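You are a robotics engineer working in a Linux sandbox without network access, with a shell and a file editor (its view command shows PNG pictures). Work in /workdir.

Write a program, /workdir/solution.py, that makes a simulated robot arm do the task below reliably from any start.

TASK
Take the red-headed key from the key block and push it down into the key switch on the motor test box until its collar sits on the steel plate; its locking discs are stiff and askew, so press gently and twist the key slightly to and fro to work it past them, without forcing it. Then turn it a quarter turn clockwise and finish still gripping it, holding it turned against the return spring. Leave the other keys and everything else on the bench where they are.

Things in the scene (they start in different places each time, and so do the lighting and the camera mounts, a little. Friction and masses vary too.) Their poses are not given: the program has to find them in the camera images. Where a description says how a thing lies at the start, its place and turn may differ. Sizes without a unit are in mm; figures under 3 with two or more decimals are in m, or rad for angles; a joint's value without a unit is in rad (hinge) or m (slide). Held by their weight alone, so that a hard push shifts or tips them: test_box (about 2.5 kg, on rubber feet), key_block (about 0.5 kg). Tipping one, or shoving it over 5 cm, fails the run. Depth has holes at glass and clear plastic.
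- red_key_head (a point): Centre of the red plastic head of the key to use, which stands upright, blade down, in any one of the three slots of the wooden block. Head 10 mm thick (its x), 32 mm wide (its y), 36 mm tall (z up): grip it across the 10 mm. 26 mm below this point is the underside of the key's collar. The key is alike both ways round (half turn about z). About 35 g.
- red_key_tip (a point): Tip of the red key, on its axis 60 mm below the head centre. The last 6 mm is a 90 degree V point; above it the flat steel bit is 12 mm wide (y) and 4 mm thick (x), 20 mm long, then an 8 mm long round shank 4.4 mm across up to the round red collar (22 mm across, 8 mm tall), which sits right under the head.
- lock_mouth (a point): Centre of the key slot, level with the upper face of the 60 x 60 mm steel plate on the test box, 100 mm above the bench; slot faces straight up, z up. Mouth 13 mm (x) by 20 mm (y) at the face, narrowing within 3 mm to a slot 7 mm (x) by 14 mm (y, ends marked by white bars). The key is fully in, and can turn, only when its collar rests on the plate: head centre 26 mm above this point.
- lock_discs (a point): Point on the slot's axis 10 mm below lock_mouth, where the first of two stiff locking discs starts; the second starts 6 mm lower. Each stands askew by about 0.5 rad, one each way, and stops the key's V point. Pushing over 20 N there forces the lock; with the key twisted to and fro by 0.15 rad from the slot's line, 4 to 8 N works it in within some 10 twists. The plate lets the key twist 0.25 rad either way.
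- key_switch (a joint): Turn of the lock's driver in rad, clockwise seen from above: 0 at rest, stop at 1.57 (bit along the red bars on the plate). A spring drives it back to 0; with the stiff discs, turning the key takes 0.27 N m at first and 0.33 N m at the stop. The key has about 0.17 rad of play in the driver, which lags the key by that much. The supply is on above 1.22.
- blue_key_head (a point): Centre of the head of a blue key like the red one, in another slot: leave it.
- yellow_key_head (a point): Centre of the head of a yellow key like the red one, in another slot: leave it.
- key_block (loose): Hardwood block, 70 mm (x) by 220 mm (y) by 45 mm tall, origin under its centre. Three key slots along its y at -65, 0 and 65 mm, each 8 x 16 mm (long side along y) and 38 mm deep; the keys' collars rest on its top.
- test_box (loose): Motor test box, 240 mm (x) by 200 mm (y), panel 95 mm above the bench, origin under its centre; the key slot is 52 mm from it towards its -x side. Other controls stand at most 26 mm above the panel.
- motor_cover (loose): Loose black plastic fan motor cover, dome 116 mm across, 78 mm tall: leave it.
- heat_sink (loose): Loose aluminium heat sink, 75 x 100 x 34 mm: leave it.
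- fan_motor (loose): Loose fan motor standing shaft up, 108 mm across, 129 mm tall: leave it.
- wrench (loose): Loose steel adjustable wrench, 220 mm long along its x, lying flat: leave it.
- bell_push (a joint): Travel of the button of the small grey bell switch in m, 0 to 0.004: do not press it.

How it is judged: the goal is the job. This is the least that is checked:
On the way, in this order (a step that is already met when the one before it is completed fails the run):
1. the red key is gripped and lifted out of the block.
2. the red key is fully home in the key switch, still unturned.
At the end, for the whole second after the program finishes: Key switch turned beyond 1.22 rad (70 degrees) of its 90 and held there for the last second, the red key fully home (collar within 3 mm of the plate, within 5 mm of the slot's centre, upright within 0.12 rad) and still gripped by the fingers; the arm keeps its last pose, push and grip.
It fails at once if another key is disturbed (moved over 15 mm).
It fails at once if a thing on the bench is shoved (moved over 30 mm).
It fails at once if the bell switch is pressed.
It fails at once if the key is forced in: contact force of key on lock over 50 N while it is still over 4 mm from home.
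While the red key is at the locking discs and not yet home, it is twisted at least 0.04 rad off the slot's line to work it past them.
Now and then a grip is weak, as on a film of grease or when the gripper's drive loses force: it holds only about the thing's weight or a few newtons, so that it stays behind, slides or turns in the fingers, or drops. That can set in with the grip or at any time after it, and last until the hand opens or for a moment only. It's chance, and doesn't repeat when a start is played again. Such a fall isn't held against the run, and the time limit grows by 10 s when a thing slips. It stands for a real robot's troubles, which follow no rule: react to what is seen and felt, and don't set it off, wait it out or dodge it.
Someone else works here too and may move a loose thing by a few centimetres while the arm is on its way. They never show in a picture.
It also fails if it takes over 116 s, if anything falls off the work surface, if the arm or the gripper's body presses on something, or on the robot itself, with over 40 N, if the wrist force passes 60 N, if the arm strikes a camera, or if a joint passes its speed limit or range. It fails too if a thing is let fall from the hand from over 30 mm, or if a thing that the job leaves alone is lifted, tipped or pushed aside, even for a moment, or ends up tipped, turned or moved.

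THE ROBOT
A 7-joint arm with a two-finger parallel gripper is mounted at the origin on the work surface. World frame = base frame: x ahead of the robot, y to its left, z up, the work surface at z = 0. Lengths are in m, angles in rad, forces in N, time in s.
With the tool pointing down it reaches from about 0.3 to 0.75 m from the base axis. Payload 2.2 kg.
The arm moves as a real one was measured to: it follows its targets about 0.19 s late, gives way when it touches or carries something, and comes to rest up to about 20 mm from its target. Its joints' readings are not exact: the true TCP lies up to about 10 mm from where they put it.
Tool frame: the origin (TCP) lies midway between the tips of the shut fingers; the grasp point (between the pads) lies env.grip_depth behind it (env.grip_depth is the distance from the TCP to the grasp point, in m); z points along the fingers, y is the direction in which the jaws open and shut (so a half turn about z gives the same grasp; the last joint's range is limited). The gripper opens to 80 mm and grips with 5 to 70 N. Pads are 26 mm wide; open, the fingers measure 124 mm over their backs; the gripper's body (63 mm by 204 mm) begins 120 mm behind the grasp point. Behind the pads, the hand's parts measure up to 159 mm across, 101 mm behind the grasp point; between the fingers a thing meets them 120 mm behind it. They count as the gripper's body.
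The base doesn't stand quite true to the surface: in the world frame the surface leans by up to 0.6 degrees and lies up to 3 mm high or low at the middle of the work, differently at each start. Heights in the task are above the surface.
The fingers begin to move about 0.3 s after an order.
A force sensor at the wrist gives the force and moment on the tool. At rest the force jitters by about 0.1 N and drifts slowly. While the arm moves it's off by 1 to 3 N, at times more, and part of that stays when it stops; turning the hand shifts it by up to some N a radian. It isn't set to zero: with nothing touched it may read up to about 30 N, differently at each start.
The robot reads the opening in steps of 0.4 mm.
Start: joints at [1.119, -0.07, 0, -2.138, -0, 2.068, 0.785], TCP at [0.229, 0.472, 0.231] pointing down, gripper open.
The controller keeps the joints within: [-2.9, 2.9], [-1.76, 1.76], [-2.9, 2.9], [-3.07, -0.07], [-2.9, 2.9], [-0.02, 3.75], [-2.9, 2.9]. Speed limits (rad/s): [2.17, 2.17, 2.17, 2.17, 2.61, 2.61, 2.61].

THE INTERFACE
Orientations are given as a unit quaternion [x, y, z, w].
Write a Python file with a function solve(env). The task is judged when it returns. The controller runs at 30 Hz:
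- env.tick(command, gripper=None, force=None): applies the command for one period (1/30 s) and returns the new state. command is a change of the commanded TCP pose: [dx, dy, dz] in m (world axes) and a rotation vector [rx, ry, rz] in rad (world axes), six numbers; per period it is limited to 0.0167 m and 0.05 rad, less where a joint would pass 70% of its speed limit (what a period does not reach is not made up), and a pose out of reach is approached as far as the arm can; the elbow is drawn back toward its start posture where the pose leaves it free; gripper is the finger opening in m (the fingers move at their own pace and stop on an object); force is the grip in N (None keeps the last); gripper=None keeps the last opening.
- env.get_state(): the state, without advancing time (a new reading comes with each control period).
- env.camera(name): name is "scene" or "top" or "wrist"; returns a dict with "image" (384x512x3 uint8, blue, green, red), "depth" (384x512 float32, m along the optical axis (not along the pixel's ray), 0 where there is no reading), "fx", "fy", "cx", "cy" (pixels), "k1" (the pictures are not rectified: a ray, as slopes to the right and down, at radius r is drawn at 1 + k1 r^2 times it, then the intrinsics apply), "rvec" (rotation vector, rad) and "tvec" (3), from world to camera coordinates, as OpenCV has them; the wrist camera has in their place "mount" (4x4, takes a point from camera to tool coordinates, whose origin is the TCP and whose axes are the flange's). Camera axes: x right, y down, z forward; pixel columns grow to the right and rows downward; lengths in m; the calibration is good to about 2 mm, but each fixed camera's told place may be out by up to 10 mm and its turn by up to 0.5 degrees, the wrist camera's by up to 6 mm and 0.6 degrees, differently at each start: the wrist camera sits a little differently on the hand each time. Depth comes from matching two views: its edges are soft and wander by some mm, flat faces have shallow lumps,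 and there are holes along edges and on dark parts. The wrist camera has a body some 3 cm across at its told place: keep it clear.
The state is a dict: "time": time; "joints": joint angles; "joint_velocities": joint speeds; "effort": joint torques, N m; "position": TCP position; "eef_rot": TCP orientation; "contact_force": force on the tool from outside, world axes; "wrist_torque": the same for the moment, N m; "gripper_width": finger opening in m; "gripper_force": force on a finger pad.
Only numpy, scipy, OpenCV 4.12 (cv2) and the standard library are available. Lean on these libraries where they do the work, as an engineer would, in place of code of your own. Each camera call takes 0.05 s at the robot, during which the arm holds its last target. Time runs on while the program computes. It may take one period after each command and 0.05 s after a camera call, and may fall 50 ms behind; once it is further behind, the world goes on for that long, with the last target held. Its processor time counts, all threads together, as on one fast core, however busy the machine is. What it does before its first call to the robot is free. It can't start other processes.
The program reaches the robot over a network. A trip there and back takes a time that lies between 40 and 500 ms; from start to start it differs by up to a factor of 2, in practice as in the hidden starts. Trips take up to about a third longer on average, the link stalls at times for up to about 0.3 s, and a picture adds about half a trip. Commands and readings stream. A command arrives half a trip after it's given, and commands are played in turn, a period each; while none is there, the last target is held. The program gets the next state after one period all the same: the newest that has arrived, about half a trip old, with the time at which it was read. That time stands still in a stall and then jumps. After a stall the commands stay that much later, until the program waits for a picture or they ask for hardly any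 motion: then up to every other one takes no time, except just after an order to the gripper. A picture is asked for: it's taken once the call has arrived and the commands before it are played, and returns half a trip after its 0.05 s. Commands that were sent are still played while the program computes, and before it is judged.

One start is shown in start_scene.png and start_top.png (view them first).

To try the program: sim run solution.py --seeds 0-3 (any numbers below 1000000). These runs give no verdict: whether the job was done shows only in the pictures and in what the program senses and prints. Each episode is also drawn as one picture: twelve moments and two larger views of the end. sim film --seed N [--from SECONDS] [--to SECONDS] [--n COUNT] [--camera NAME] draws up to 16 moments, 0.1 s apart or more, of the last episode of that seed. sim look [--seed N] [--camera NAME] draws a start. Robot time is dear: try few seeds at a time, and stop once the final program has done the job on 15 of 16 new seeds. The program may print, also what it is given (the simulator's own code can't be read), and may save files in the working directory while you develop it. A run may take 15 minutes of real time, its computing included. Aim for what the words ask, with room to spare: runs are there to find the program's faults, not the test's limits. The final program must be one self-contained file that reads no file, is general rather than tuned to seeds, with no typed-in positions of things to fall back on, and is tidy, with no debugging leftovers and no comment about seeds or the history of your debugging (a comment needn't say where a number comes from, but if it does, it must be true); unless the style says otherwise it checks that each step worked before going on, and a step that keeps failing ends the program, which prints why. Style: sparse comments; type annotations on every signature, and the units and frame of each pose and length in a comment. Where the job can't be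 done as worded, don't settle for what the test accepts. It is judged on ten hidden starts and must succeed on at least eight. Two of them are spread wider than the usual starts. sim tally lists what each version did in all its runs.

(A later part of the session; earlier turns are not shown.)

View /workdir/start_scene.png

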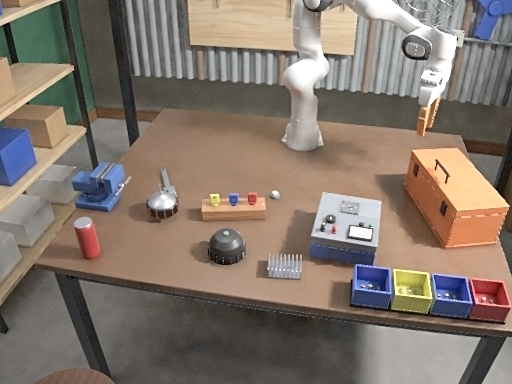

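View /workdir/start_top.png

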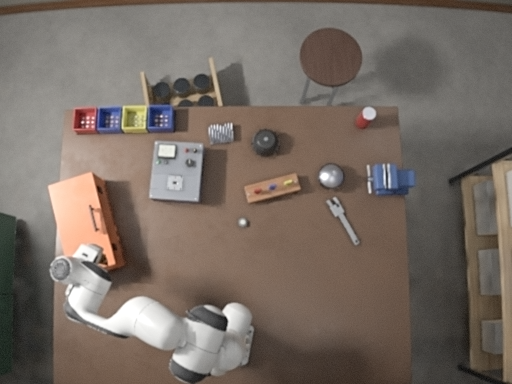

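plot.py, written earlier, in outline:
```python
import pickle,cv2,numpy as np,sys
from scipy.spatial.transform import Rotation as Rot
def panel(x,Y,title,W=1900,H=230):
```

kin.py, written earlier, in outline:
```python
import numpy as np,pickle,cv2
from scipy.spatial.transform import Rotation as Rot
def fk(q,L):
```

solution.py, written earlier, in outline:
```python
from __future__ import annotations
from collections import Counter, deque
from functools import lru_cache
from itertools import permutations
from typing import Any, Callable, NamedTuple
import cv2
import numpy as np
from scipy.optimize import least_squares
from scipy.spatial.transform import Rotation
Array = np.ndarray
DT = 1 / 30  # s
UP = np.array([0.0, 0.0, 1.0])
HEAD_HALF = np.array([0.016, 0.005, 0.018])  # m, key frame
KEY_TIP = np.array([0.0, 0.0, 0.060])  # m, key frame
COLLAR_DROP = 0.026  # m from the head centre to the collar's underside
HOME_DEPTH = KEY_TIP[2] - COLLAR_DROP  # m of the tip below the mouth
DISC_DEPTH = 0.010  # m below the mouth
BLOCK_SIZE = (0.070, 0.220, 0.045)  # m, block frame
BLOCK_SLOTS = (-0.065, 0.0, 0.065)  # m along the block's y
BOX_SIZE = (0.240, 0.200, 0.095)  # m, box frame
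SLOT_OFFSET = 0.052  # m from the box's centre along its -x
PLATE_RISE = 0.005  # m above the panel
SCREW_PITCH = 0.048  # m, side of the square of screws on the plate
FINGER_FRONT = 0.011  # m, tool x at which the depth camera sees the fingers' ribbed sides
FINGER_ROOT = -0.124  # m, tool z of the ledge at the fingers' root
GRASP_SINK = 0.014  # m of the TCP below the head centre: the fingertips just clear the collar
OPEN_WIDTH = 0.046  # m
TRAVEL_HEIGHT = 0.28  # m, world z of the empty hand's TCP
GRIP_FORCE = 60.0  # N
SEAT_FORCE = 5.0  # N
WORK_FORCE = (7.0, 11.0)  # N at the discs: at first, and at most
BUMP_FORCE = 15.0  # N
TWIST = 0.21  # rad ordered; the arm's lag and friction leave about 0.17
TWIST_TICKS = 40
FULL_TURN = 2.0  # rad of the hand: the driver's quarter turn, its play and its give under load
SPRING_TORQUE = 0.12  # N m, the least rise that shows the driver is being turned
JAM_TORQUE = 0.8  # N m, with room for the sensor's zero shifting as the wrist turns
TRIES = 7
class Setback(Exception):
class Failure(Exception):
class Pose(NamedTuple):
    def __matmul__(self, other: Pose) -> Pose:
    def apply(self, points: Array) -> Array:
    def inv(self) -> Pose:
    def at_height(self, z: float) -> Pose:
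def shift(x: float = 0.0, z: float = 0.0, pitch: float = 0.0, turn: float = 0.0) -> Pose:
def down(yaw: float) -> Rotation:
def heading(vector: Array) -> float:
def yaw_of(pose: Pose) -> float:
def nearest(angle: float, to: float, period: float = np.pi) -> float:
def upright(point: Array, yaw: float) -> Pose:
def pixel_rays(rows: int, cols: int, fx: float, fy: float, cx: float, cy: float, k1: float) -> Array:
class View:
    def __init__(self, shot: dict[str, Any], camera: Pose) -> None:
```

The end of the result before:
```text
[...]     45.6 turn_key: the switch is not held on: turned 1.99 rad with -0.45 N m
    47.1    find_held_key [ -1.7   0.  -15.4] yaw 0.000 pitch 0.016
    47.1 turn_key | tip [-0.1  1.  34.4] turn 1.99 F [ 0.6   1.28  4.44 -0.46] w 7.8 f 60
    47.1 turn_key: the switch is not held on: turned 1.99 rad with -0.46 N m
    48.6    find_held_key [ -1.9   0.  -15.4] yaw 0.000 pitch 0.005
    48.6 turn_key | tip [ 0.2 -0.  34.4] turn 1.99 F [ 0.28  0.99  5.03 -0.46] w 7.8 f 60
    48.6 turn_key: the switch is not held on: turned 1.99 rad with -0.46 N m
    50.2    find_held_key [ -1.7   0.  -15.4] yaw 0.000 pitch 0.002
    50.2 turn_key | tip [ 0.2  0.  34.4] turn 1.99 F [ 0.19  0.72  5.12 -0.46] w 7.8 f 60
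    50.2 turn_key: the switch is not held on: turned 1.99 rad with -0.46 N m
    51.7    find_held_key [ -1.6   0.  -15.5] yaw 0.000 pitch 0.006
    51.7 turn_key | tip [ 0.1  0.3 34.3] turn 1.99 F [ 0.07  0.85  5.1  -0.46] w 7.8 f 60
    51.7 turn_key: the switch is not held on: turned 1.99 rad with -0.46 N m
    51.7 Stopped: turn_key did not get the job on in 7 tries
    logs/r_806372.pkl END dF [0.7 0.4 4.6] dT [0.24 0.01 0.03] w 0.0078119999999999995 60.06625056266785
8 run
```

```bash
cd /workdir; cat > tz.py <<'E'
from plot import *
P=[]
for f in '289025 752049 816920 405551 909134 319650 932566 806372'.split():
    l,p,m=pickle.load(open('logs/r_%s.pkl'%f,'rb'));G=lambda k:np.array([s[k] for s in l]);t=G('time');q=G('joints');T=G('wrist_torque')[:,2]
    k=t<[x[0] for x in m if x[1][0]=='enter_lock'][0]-2
    a=np.polyfit(q[k,6],T[k],1);i=k.sum();print(f,a.round(3),np.ptp(q[k,6]).round(2),(T[k]-np.polyval(a,q[k,6])).std().round(3),'end',(T[-1]-T[i]-a[0]*(q[-1,6]-q[i,6])).round(2),'Fz/q7',np.polyfit(q[k,6],G('contact_force')[k],1)[0].round(2))
    P.append(panel(q[:,6],np.c_[T,np.polyval(a,q[:,6])],f,W=950,H=350))
cv2.imwrite('v.png',np.vstack([np.hstack(P[i:i+2]) for i in range(0,8,2)]))
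E
python3 tz.py; python3 plot.py 816920 11 40 v2.png
```

View /workdir/v.png

View /workdir/v2.png

```text
289025 [-0.049  0.138] 1.78 0.077 end -0.2 Fz/q7 [ 0.06  0.29 -0.07]
752049 [-0.033  0.031] 2.3 0.007 end 0.2 Fz/q7 [0.01 0.11 0.17]
816920 [-0.002 -0.005] 2.15 0.006 end 0.33 Fz/q7 [-0.09  0.1   0.11]
405551 [ 0.036 -0.007] 2.47 0.005 end 0.44 Fz/q7 [ 0.04 -0.04  0.19]
909134 [-0.136  0.439] 1.86 0.053 end -0.4 Fz/q7 [-0.1   0.28 -0.03]
319650 [0.018 0.052] 2.64 0.014 end 0.32 Fz/q7 [-0.12  0.06  0.14]
932566 [-0.011 -0.436] 1.95 0.037 end 0.96 Fz/q7 [-0.09  0.15 -0.11]
806372 [-0.201 -0.13 ] 2.29 0.063 end -0.05 Fz/q7 [-0.13  0.19 -0.  ]
```

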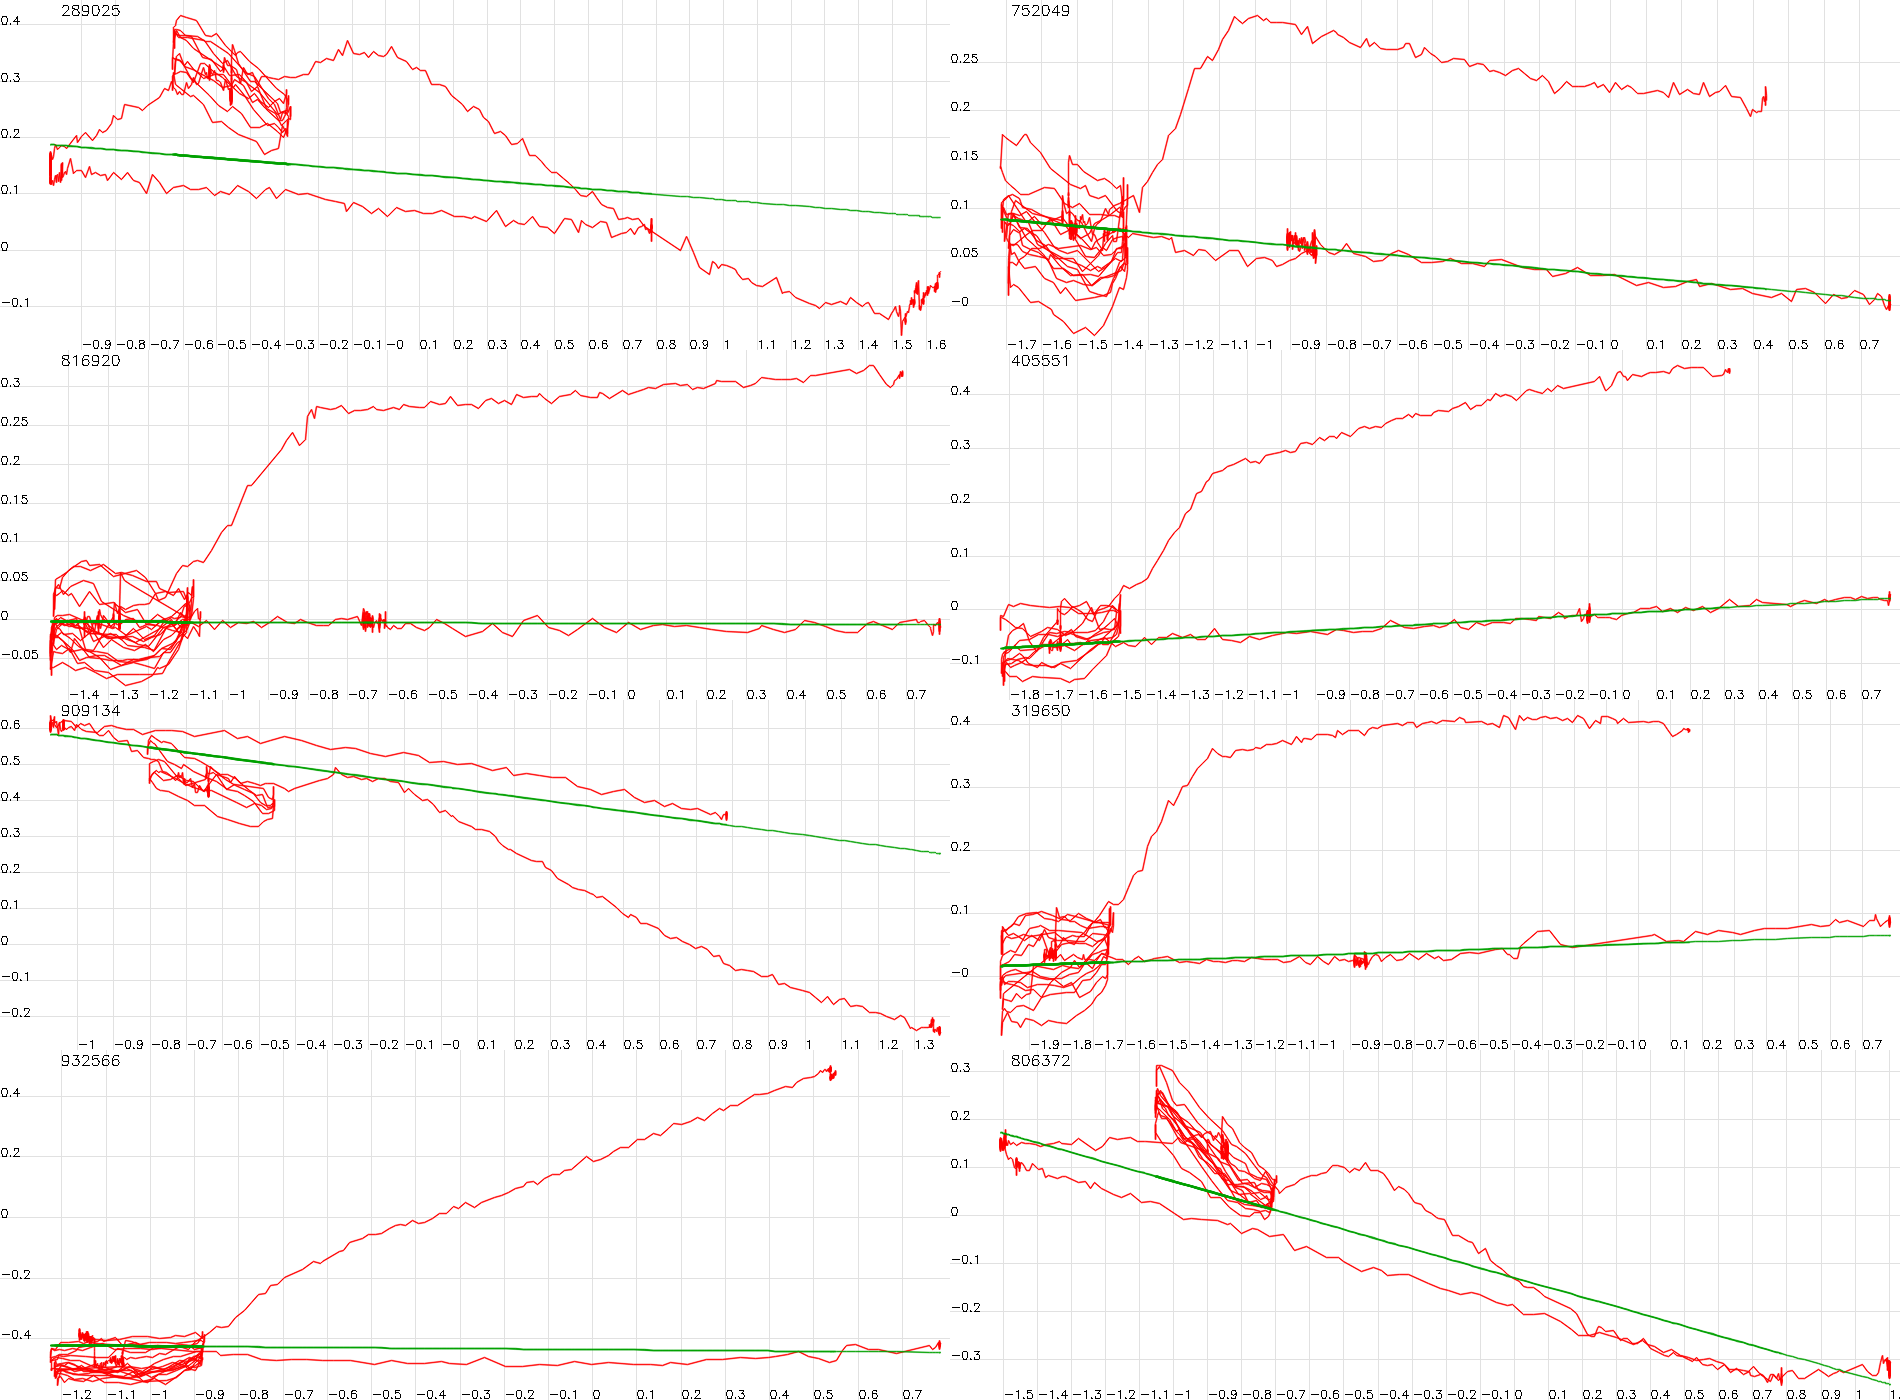

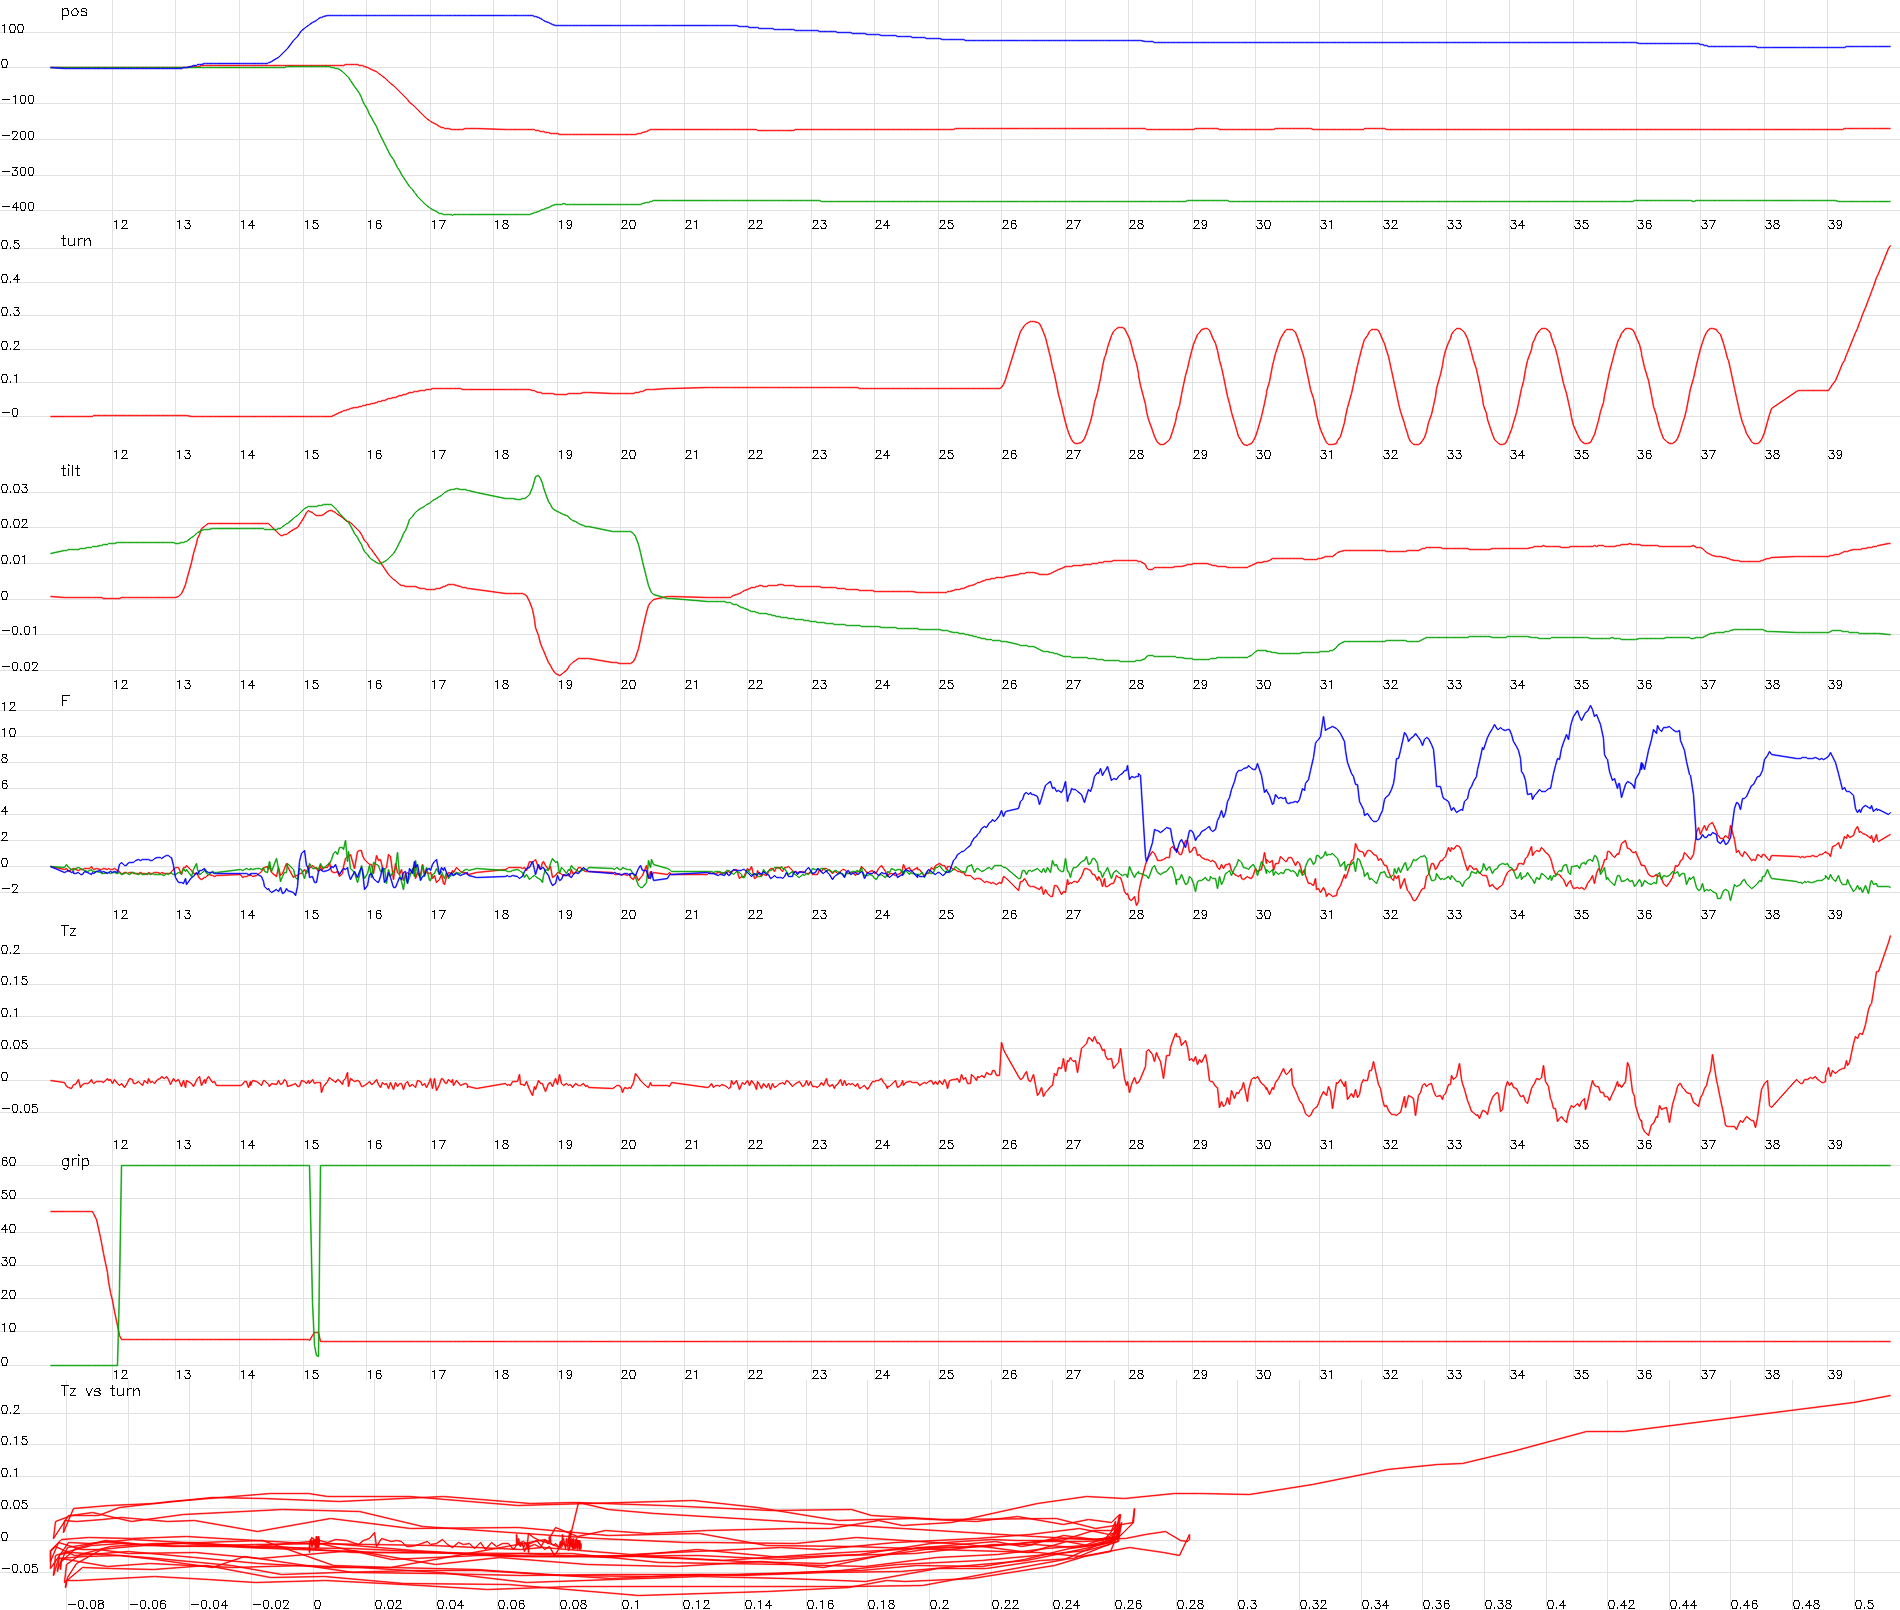

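```bash
cd /workdir; cp solution.py sol_v2.py; cat > ikt.py <<'E'
from solution import *
from kin import fk
import time
LO=np.array([-2.9,-1.76,-2.9,-3.07,-2.9,-.02,-2.9]);HI=np.array([2.9,1.76,2.9,-.07,2.9,3.75,2.9])
Rz=Rotation.from_euler('z',-np.pi/4).as_matrix()
def ik(P):
    R=P.r.as_matrix()
    def f(x):
        p,M,_=fk(np.insert(x,2,0),.3123);return np.r_[p-P.p,.3*(M@Rz-R).ravel()]
    az=heading(P.apply(-.3*UP));y=P.r.apply([0,1,0])
    r=least_squares(f,[az,.3,-2,0,2.3,nearest(np.pi/4+az-heading(y)-np.pi/2,0,2*np.pi)],method='lm',max_nfev=150);q=np.insert(r.x,2,0);q[6]=nearest(q[6],0,2*np.pi)
    return q,(min((q-LO).min(),(HI-q).min()) if r.cost<1e-8 else -9),np.hypot(*P.apply(-.3123*UP)[:2])
for x,y,yaw in[(.607,-.211,1.845),(.57,.332,1.49),(.549,.163,1.7),(.6,.153,1.5),(.477,-.272,1.466),(.592,.24,1.63),(.384,-.203,1.817),(.413,-.278,1.48),(.583,-.07,1.3),(.394,-.356,1.859),(.512,.112,1.87),(.42,.05,1.6),(.68,.2,1.8)]:
    print(x,y,yaw)
    for b in(.6,.8,1.):
        o=[]
        for s in(1,-1):
            for t in(1,-1):
                held=shift(pitch=s*b)@shift(turn=t*np.pi/2)
                q,m,r=ik(Pose(np.array([x,y,.16]),down(yaw))@held.inv());o.append('%5.2f(j4 %.1f j5 %4.1f j6 %.1f r%.2f)'%(m,q[3],q[4],q[5],r))
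        print('  ',b,*o)
E
python3 ikt.py
(cat solution.py; cat <<'E'
def _fk(self):
    a=self.arm; a.hold(.08); p=_F['at']; a.move(a.reference.at_height(.28)); a.move(upright(p,np.pi/2).at_height(.28)@shift(x=-.07)); v=a.look()
    m=(redness(v.image)>.25)&(v.points[...,2]<.14)&(np.linalg.norm(v.points[...,:2]-p[:2],axis=-1)<.22)
    n,l,st,_=cv2.connectedComponentsWithStats(m.astype(np.uint8)); c=np.median(v.points[l==1+st[1:,4].argmax()],0).astype(float); print('lying',c,p)
    a.move(upright(c,np.pi/2).at_height(max(.16,c[2]+.06))@shift(x=-.06)); a.look(); raise Failure('pictures taken')
Job.fetch_key=_fk
E
cat wrap.txt; cat <<'E'
def _c(j):
    _F['at']=j.arm.pose.p
    return (abs(j.tip()[0])<.01 and j.tip()[2]>-.04) if j.lock.p[1]>0 else (j.tip()[2]<-.03 and abs(j.tip()[0])<.38)
_FAULTS+=[(_c,15)]
E
) > dev.py; sim run dev.py --seeds 4-5 | grep -v find_
```

```text
0.607 -0.211 1.845
   0.6  0.47(j4 -2.3 j5  1.0 j6 2.7 r0.51) -9.00(j4 -0.5 j5 -0.3 j6 1.1 r0.79) -9.00(j4 -0.5 j5 -0.3 j6 1.1 r0.79)  0.81(j4 -2.3 j5  1.0 j6 2.7 r0.51)
   0.8  0.77(j4 -2.3 j5  1.5 j6 2.6 r0.48) -9.00(j4 -0.5 j5 -0.4 j6 1.0 r0.84) -9.00(j4 -0.5 j5 -0.4 j6 1.0 r0.84)  0.77(j4 -2.3 j5  1.5 j6 2.6 r0.48)
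   1.0  0.73(j4 -2.3 j5  1.8 j6 2.5 r0.45) -9.00(j4 -0.5 j5 -0.5 j6 0.9 r0.87) -9.00(j4 -0.5 j5 -0.5 j6 0.9 r0.87)  0.73(j4 -2.3 j5  1.8 j6 2.5 r0.45)
0.57 0.332 1.49
   0.6  0.87(j4 -2.2 j5 -0.9 j6 2.7 r0.52) -9.00(j4 -0.5 j5  0.3 j6 1.1 r0.81) -9.00(j4 -0.5 j5  0.3 j6 1.1 r0.81)  0.64(j4 -2.2 j5 -0.9 j6 2.7 r0.52)
   0.8  0.82(j4 -2.2 j5 -1.4 j6 2.6 r0.49) -9.00(j4 -0.5 j5  0.4 j6 1.0 r0.85) -9.00(j4 -0.5 j5  0.4 j6 1.0 r0.85)  0.15(j4 -2.2 j5 -1.4 j6 2.6 r0.49)
   1.0  0.78(j4 -2.3 j5 -1.8 j6 2.5 r0.47) -9.00(j4 -0.5 j5  0.5 j6 0.9 r0.89) -9.00(j4 -0.5 j5  0.5 j6 0.9 r0.89) -0.22(j4 -2.3 j5 -1.8 j6 2.5 r0.47)
0.549 0.163 1.7
   0.6  0.47(j4 -2.6 j5 -0.9 j6 3.1 r0.40)  0.97(j4 -1.1 j5  0.1 j6 1.3 r0.75)  0.66(j4 -1.1 j5  0.1 j6 1.3 r0.75)  0.47(j4 -2.6 j5 -0.9 j6 3.1 r0.40)
   0.8  0.13(j4 -2.7 j5  0.6 j6 3.6 r0.35) -9.00(j4 -0.5 j5  0.1 j6 0.9 r0.79) -9.00(j4 -0.5 j5  0.1 j6 0.9 r0.79)  0.13(j4 -2.7 j5  0.6 j6 3.6 r0.35)
   1.0 -0.28(j4 -2.8 j5  0.4 j6 4.0 r0.32) -9.00(j4 -0.5 j5  0.1 j6 0.7 r0.83) -9.00(j4 -0.5 j5  0.1 j6 0.7 r0.83) -0.28(j4 -2.8 j5  0.4 j6 4.0 r0.32)
0.6 0.153 1.5
   0.6  0.65(j4 -2.4 j5 -1.0 j6 3.0 r0.46) -9.00(j4 -0.5 j5  0.2 j6 1.0 r0.79) -9.00(j4 -0.5 j5  0.2 j6 1.0 r0.79)  0.65(j4 -2.4 j5 -1.0 j6 3.0 r0.46)
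   0.8  0.69(j4 -2.4 j5 -1.9 j6 2.9 r0.41) -9.00(j4 -0.5 j5  0.2 j6 0.9 r0.83) -9.00(j4 -0.5 j5  0.2 j6 0.9 r0.83)  0.03(j4 -2.4 j5 -1.9 j6 2.9 r0.41)
   1.0 -0.20(j4 -2.6 j5  0.8 j6 4.0 r0.38) -9.00(j4 -0.5 j5  0.3 j6 0.8 r0.87) -9.00(j4 -0.5 j5  0.3 j6 0.8 r0.87) -0.20(j4 -2.6 j5  0.8 j6 4.0 r0.38)
0.477 -0.272 1.466
   0.6  0.39(j4 -2.6 j5  1.1 j6 2.9 r0.39)  1.12(j4 -1.3 j5 -0.2 j6 1.4 r0.71)  0.25(j4 -1.3 j5 -0.2 j6 1.4 r0.71)  0.47(j4 -2.6 j5  1.1 j6 2.9 r0.39)
   0.8  0.47(j4 -2.6 j5  1.8 j6 2.8 r0.36)  0.82(j4 -0.9 j5 -0.2 j6 1.1 r0.76)  0.23(j4 -0.9 j5 -0.2 j6 1.1 r0.76)  0.47(j4 -2.6 j5  1.8 j6 2.8 r0.36)
   1.0  0.40(j4 -2.7 j5  2.1 j6 2.6 r0.33) -9.00(j4 -0.5 j5 -0.3 j6 0.8 r0.80) -9.00(j4 -0.5 j5 -0.3 j6 0.8 r0.80)  0.40(j4 -2.7 j5  2.1 j6 2.6 r0.33)
0.592 0.24 1.63
   0.6  0.72(j4 -2.4 j5 -1.0 j6 2.9 r0.48) -9.00(j4 -0.5 j5  0.2 j6 1.0 r0.81) -9.00(j4 -0.5 j5  0.2 j6 1.0 r0.81)  0.72(j4 -2.4 j5 -1.0 j6 2.9 r0.48)
   0.8  0.75(j4 -2.3 j5 -1.8 j6 2.9 r0.43) -9.00(j4 -0.5 j5  0.2 j6 0.9 r0.85) -9.00(j4 -0.5 j5  0.2 j6 0.9 r0.85)  0.08(j4 -2.3 j5 -1.8 j6 2.9 r0.43)
   1.0 -0.18(j4 -2.5 j5  0.8 j6 3.9 r0.40) -9.00(j4 -0.5 j5  0.3 j6 0.8 r0.89) -9.00(j4 -0.5 j5  0.3 j6 0.8 r0.89) -0.18(j4 -2.5 j5  0.8 j6 3.9 r0.40)
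0.384 -0.203 1.817
   0.6  0.22(j4 -2.9 j5  1.0 j6 2.6 r0.33)  1.06(j4 -2.0 j5 -0.3 j6 1.7 r0.58)  0.12(j4 -2.0 j5 -0.3 j6 1.7 r0.58)  0.22(j4 -2.9 j5  1.0 j6 2.6 r0.33)
   0.8  0.19(j4 -2.9 j5  1.3 j6 2.5 r0.31)  1.25(j4 -1.8 j5 -0.3 j6 1.5 r0.62)  0.16(j4 -1.8 j5 -0.3 j6 1.5 r0.62)  0.19(j4 -2.9 j5  1.3 j6 2.5 r0.31)
   1.0  0.17(j4 -2.9 j5  1.5 j6 2.2 r0.30)  1.19(j4 -1.6 j5 -0.4 j6 1.3 r0.65)  0.17(j4 -1.6 j5 -0.4 j6 1.3 r0.65)  0.17(j4 -2.9 j5  1.5 j6 2.2 r0.30)
0.413 -0.278 1.48
   0.6  0.33(j4 -2.7 j5  1.1 j6 2.8 r0.35)  1.32(j4 -1.6 j5 -0.2 j6 1.5 r0.66)  0.22(j4 -1.6 j5 -0.2 j6 1.5 r0.66)  0.33(j4 -2.7 j5  1.1 j6 2.8 r0.35)
   0.8  0.31(j4 -2.8 j5  1.7 j6 2.7 r0.32)  1.11(j4 -1.4 j5 -0.3 j6 1.3 r0.70)  0.23(j4 -1.4 j5 -0.3 j6 1.3 r0.70)  0.31(j4 -2.8 j5  1.7 j6 2.7 r0.32)
   1.0  0.26(j4 -2.8 j5  2.0 j6 2.5 r0.30)  0.85(j4 -1.0 j5 -0.3 j6 1.0 r0.74)  0.20(j4 -1.0 j5 -0.3 j6 1.0 r0.74)  0.26(j4 -2.8 j5  2.0 j6 2.5 r0.30)
0.583 -0.07 1.3
   0.6  0.51(j4 -2.6 j5 -0.9 j6 3.1 r0.41)  0.84(j4 -0.9 j5  0.1 j6 1.2 r0.76)  0.66(j4 -0.9 j5  0.1 j6 1.2 r0.76)  0.51(j4 -2.6 j5 -0.9 j6 3.1 r0.41)
   0.8  0.15(j4 -2.7 j5  0.6 j6 3.6 r0.37) -9.00(j4 -0.5 j5  0.1 j6 0.9 r0.81) -9.00(j4 -0.5 j5  0.1 j6 0.9 r0.81)  0.15(j4 -2.7 j5  0.6 j6 3.6 r0.37)
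   1.0 -0.26(j4 -2.8 j5  0.4 j6 4.0 r0.33) -9.00(j4 -0.5 j5  0.1 j6 0.8 r0.85) -9.00(j4 -0.5 j5  0.1 j6 0.8 r0.85) -0.26(j4 -2.8 j5  0.4 j6 4.0 r0.33)
0.394 -0.356 1.859
   0.6  0.64(j4 -2.4 j5  0.9 j6 2.4 r0.46)  1.31(j4 -1.8 j5 -0.4 j6 1.7 r0.64) -0.10(j4 -1.8 j5 -0.4 j6 1.7 r0.64)  0.64(j4 -2.4 j5  0.9 j6 2.4 r0.46)
   0.8  0.62(j4 -2.4 j5  1.1 j6 2.3 r0.46)  1.22(j4 -1.6 j5 -0.5 j6 1.5 r0.68) -0.06(j4 -1.6 j5 -0.5 j6 1.5 r0.68)  0.62(j4 -2.4 j5  1.1 j6 2.3 r0.46)
   1.0  0.63(j4 -2.4 j5  1.3 j6 2.1 r0.45)  1.04(j4 -1.4 j5 -0.6 j6 1.3 r0.70) -0.05(j4 -1.4 j5 -0.6 j6 1.3 r0.70)  0.63(j4 -2.4 j5  1.3 j6 2.1 r0.45)
0.512 0.112 1.87
   0.6 -0.18(j4 -2.8 j5  0.8 j6 3.2 r0.35)  1.17(j4 -1.4 j5 -0.0 j6 1.4 r0.70)  0.49(j4 -1.4 j5 -0.0 j6 1.4 r0.70)  0.29(j4 -2.8 j5  0.8 j6 3.2 r0.35)
   0.8  0.10(j4 -2.9 j5 -0.4 j6 3.6 r0.30)  0.89(j4 -1.0 j5 -0.0 j6 1.1 r0.75)  0.48(j4 -1.0 j5 -0.0 j6 1.1 r0.75)  0.10(j4 -2.9 j5 -0.4 j6 3.6 r0.30)
   1.0 -0.36(j4 -3.0 j5 -0.2 j6 4.1 r0.26) -9.00(j4 -0.5 j5 -0.1 j6 0.7 r0.79) -9.00(j4 -0.5 j5 -0.1 j6 0.7 r0.79) -0.36(j4 -3.0 j5 -0.2 j6 4.1 r0.26)
0.42 0.05 1.6
   0.6 -0.06(j4 -3.1 j5 -0.4 j6 3.1 r0.25)  1.16(j4 -1.9 j5  0.0 j6 1.6 r0.60)  0.60(j4 -1.9 j5  0.0 j6 1.6 r0.60) -0.06(j4 -3.1 j5 -0.4 j6 3.1 r0.25)
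   0.8 -0.16(j4 -3.2 j5  0.6 j6 3.7 r0.20)  1.29(j4 -1.7 j5  0.0 j6 1.3 r0.65)  0.59(j4 -1.7 j5  0.0 j6 1.3 r0.65) -0.16(j4 -3.2 j5  0.6 j6 3.7 r0.20)
   1.0 -0.87(j4 -3.9 j5 -0.2 j6 2.5 r0.16)  1.07(j4 -1.4 j5  0.0 j6 1.1 r0.69)  0.59(j4 -1.4 j5  0.0 j6 1.1 r0.69) -0.87(j4 -3.9 j5 -0.2 j6 2.5 r0.16)
0.68 0.2 1.8
   0.6  0.68(j4 -2.2 j5 -0.3 j6 3.1 r0.53) -9.00(j4 -0.5 j5  0.0 j6 1.1 r0.88) -9.00(j4 -0.5 j5  0.0 j6 1.1 r0.88)  0.68(j4 -2.2 j5 -0.3 j6 3.1 r0.53)
   0.8  0.30(j4 -2.3 j5  0.3 j6 3.4 r0.49) -9.00(j4 -0.5 j5  0.0 j6 1.0 r0.93) -9.00(j4 -0.5 j5  0.0 j6 1.0 r0.93)  0.30(j4 -2.3 j5  0.3 j6 3.4 r0.49)
   1.0 -0.07(j4 -2.4 j5  0.2 j6 3.8 r0.45) -9.00(j4 -0.5 j5  0.1 j6 0.9 r0.97) -9.00(j4 -0.5 j5  0.1 j6 0.9 r0.97) -0.07(j4 -2.4 j5  0.2 j6 3.8 r0.45)
seed 4: ran (24.11 s, 0.71 s of it while the program computed)
  peaks (forces smoothed over 0.04 s; joint_speed as a share of its limit): {'wrist_N': 1.75, 'joint_speed': 0.39}
  printed:
    0.9    spot_key [570. 163.  71.] yaw 1.571 pitch 0.000
    1.3    spot_lock [ 464.4 -263.2  100. ] yaw 1.440 pitch 0.000
    13.1 take_key | tip [443.8  64.4  71.1] turn -0.17 F [-0.06 -0.22 -0.27  0.03] w 7.8 f 60
    15.0 INJECT 15
    17.0 enter_lock | tip [-19.5   0.9 -63.9] turn 0.02 F [ 0.56 -0.1  -0.02  0.02] w 0.4 f 0
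    17.0 enter_lock: the key is not seen in the fingers
    20.5 lying [ 0.532  -0.0682  0.0172] [0.5976 0.1019 0.2078]
    22.7 fetch_key | tip [136.9  47.2 -17.8] turn -0.12 F [0.61 0.24 0.05 0.03] w 80.0 f 0
    22.7 Stopped: pictures taken
    logs/r_017585.pkl END dF [0.6 0.3 0. ] dT [-0.05 -0.03  0.03] w 0.07998 0.0
seed 5: ran (27.66 s, 0.71 s of it while the program computed)
  peaks (forces smoothed over 0.04 s; joint_speed as a share of its limit): {'wrist_N': 1.67, 'joint_speed': 0.45}
  printed:
    1.1    spot_key [473.1 -95.1  71. ] yaw 2.291 pitch 0.000
    1.5    spot_lock [524. 144. 100.] yaw 1.571 pitch 0.000
    14.6 take_key | tip [-241.   -44.4   75.1] turn -0.76 F [-0.82 -0.56 -0.24 -0.33] w 7.8 f 60
    18.9 INJECT 15
    21.7 enter_lock | tip [  5.7  10.  -24. ] turn -0.00 F [ 0.69 -0.52  0.26 -0.02] w 0.4 f 0
    21.7 enter_lock: the key is not seen in the fingers
    24.0 lying [0.661  0.097  0.1123] [0.5207 0.1383 0.191 ]
    26.2 fetch_key | tip [-90.5 143.1  28.4] turn -0.08 F [-0.07 -0.33  0.01 -0.06] w 80.0 f 0
    26.2 Stopped: pictures taken
    logs/r_706124.pkl END dF [-0.  -0.1  0.1] dT [ 0.    0.06 -0.06] w 0.07998 0.0
seed 4 drawn, picture: /workdir/pics/film_25_4.png
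seed 5 drawn, picture: /workdir/pics/film_25_5.png
2 run
```

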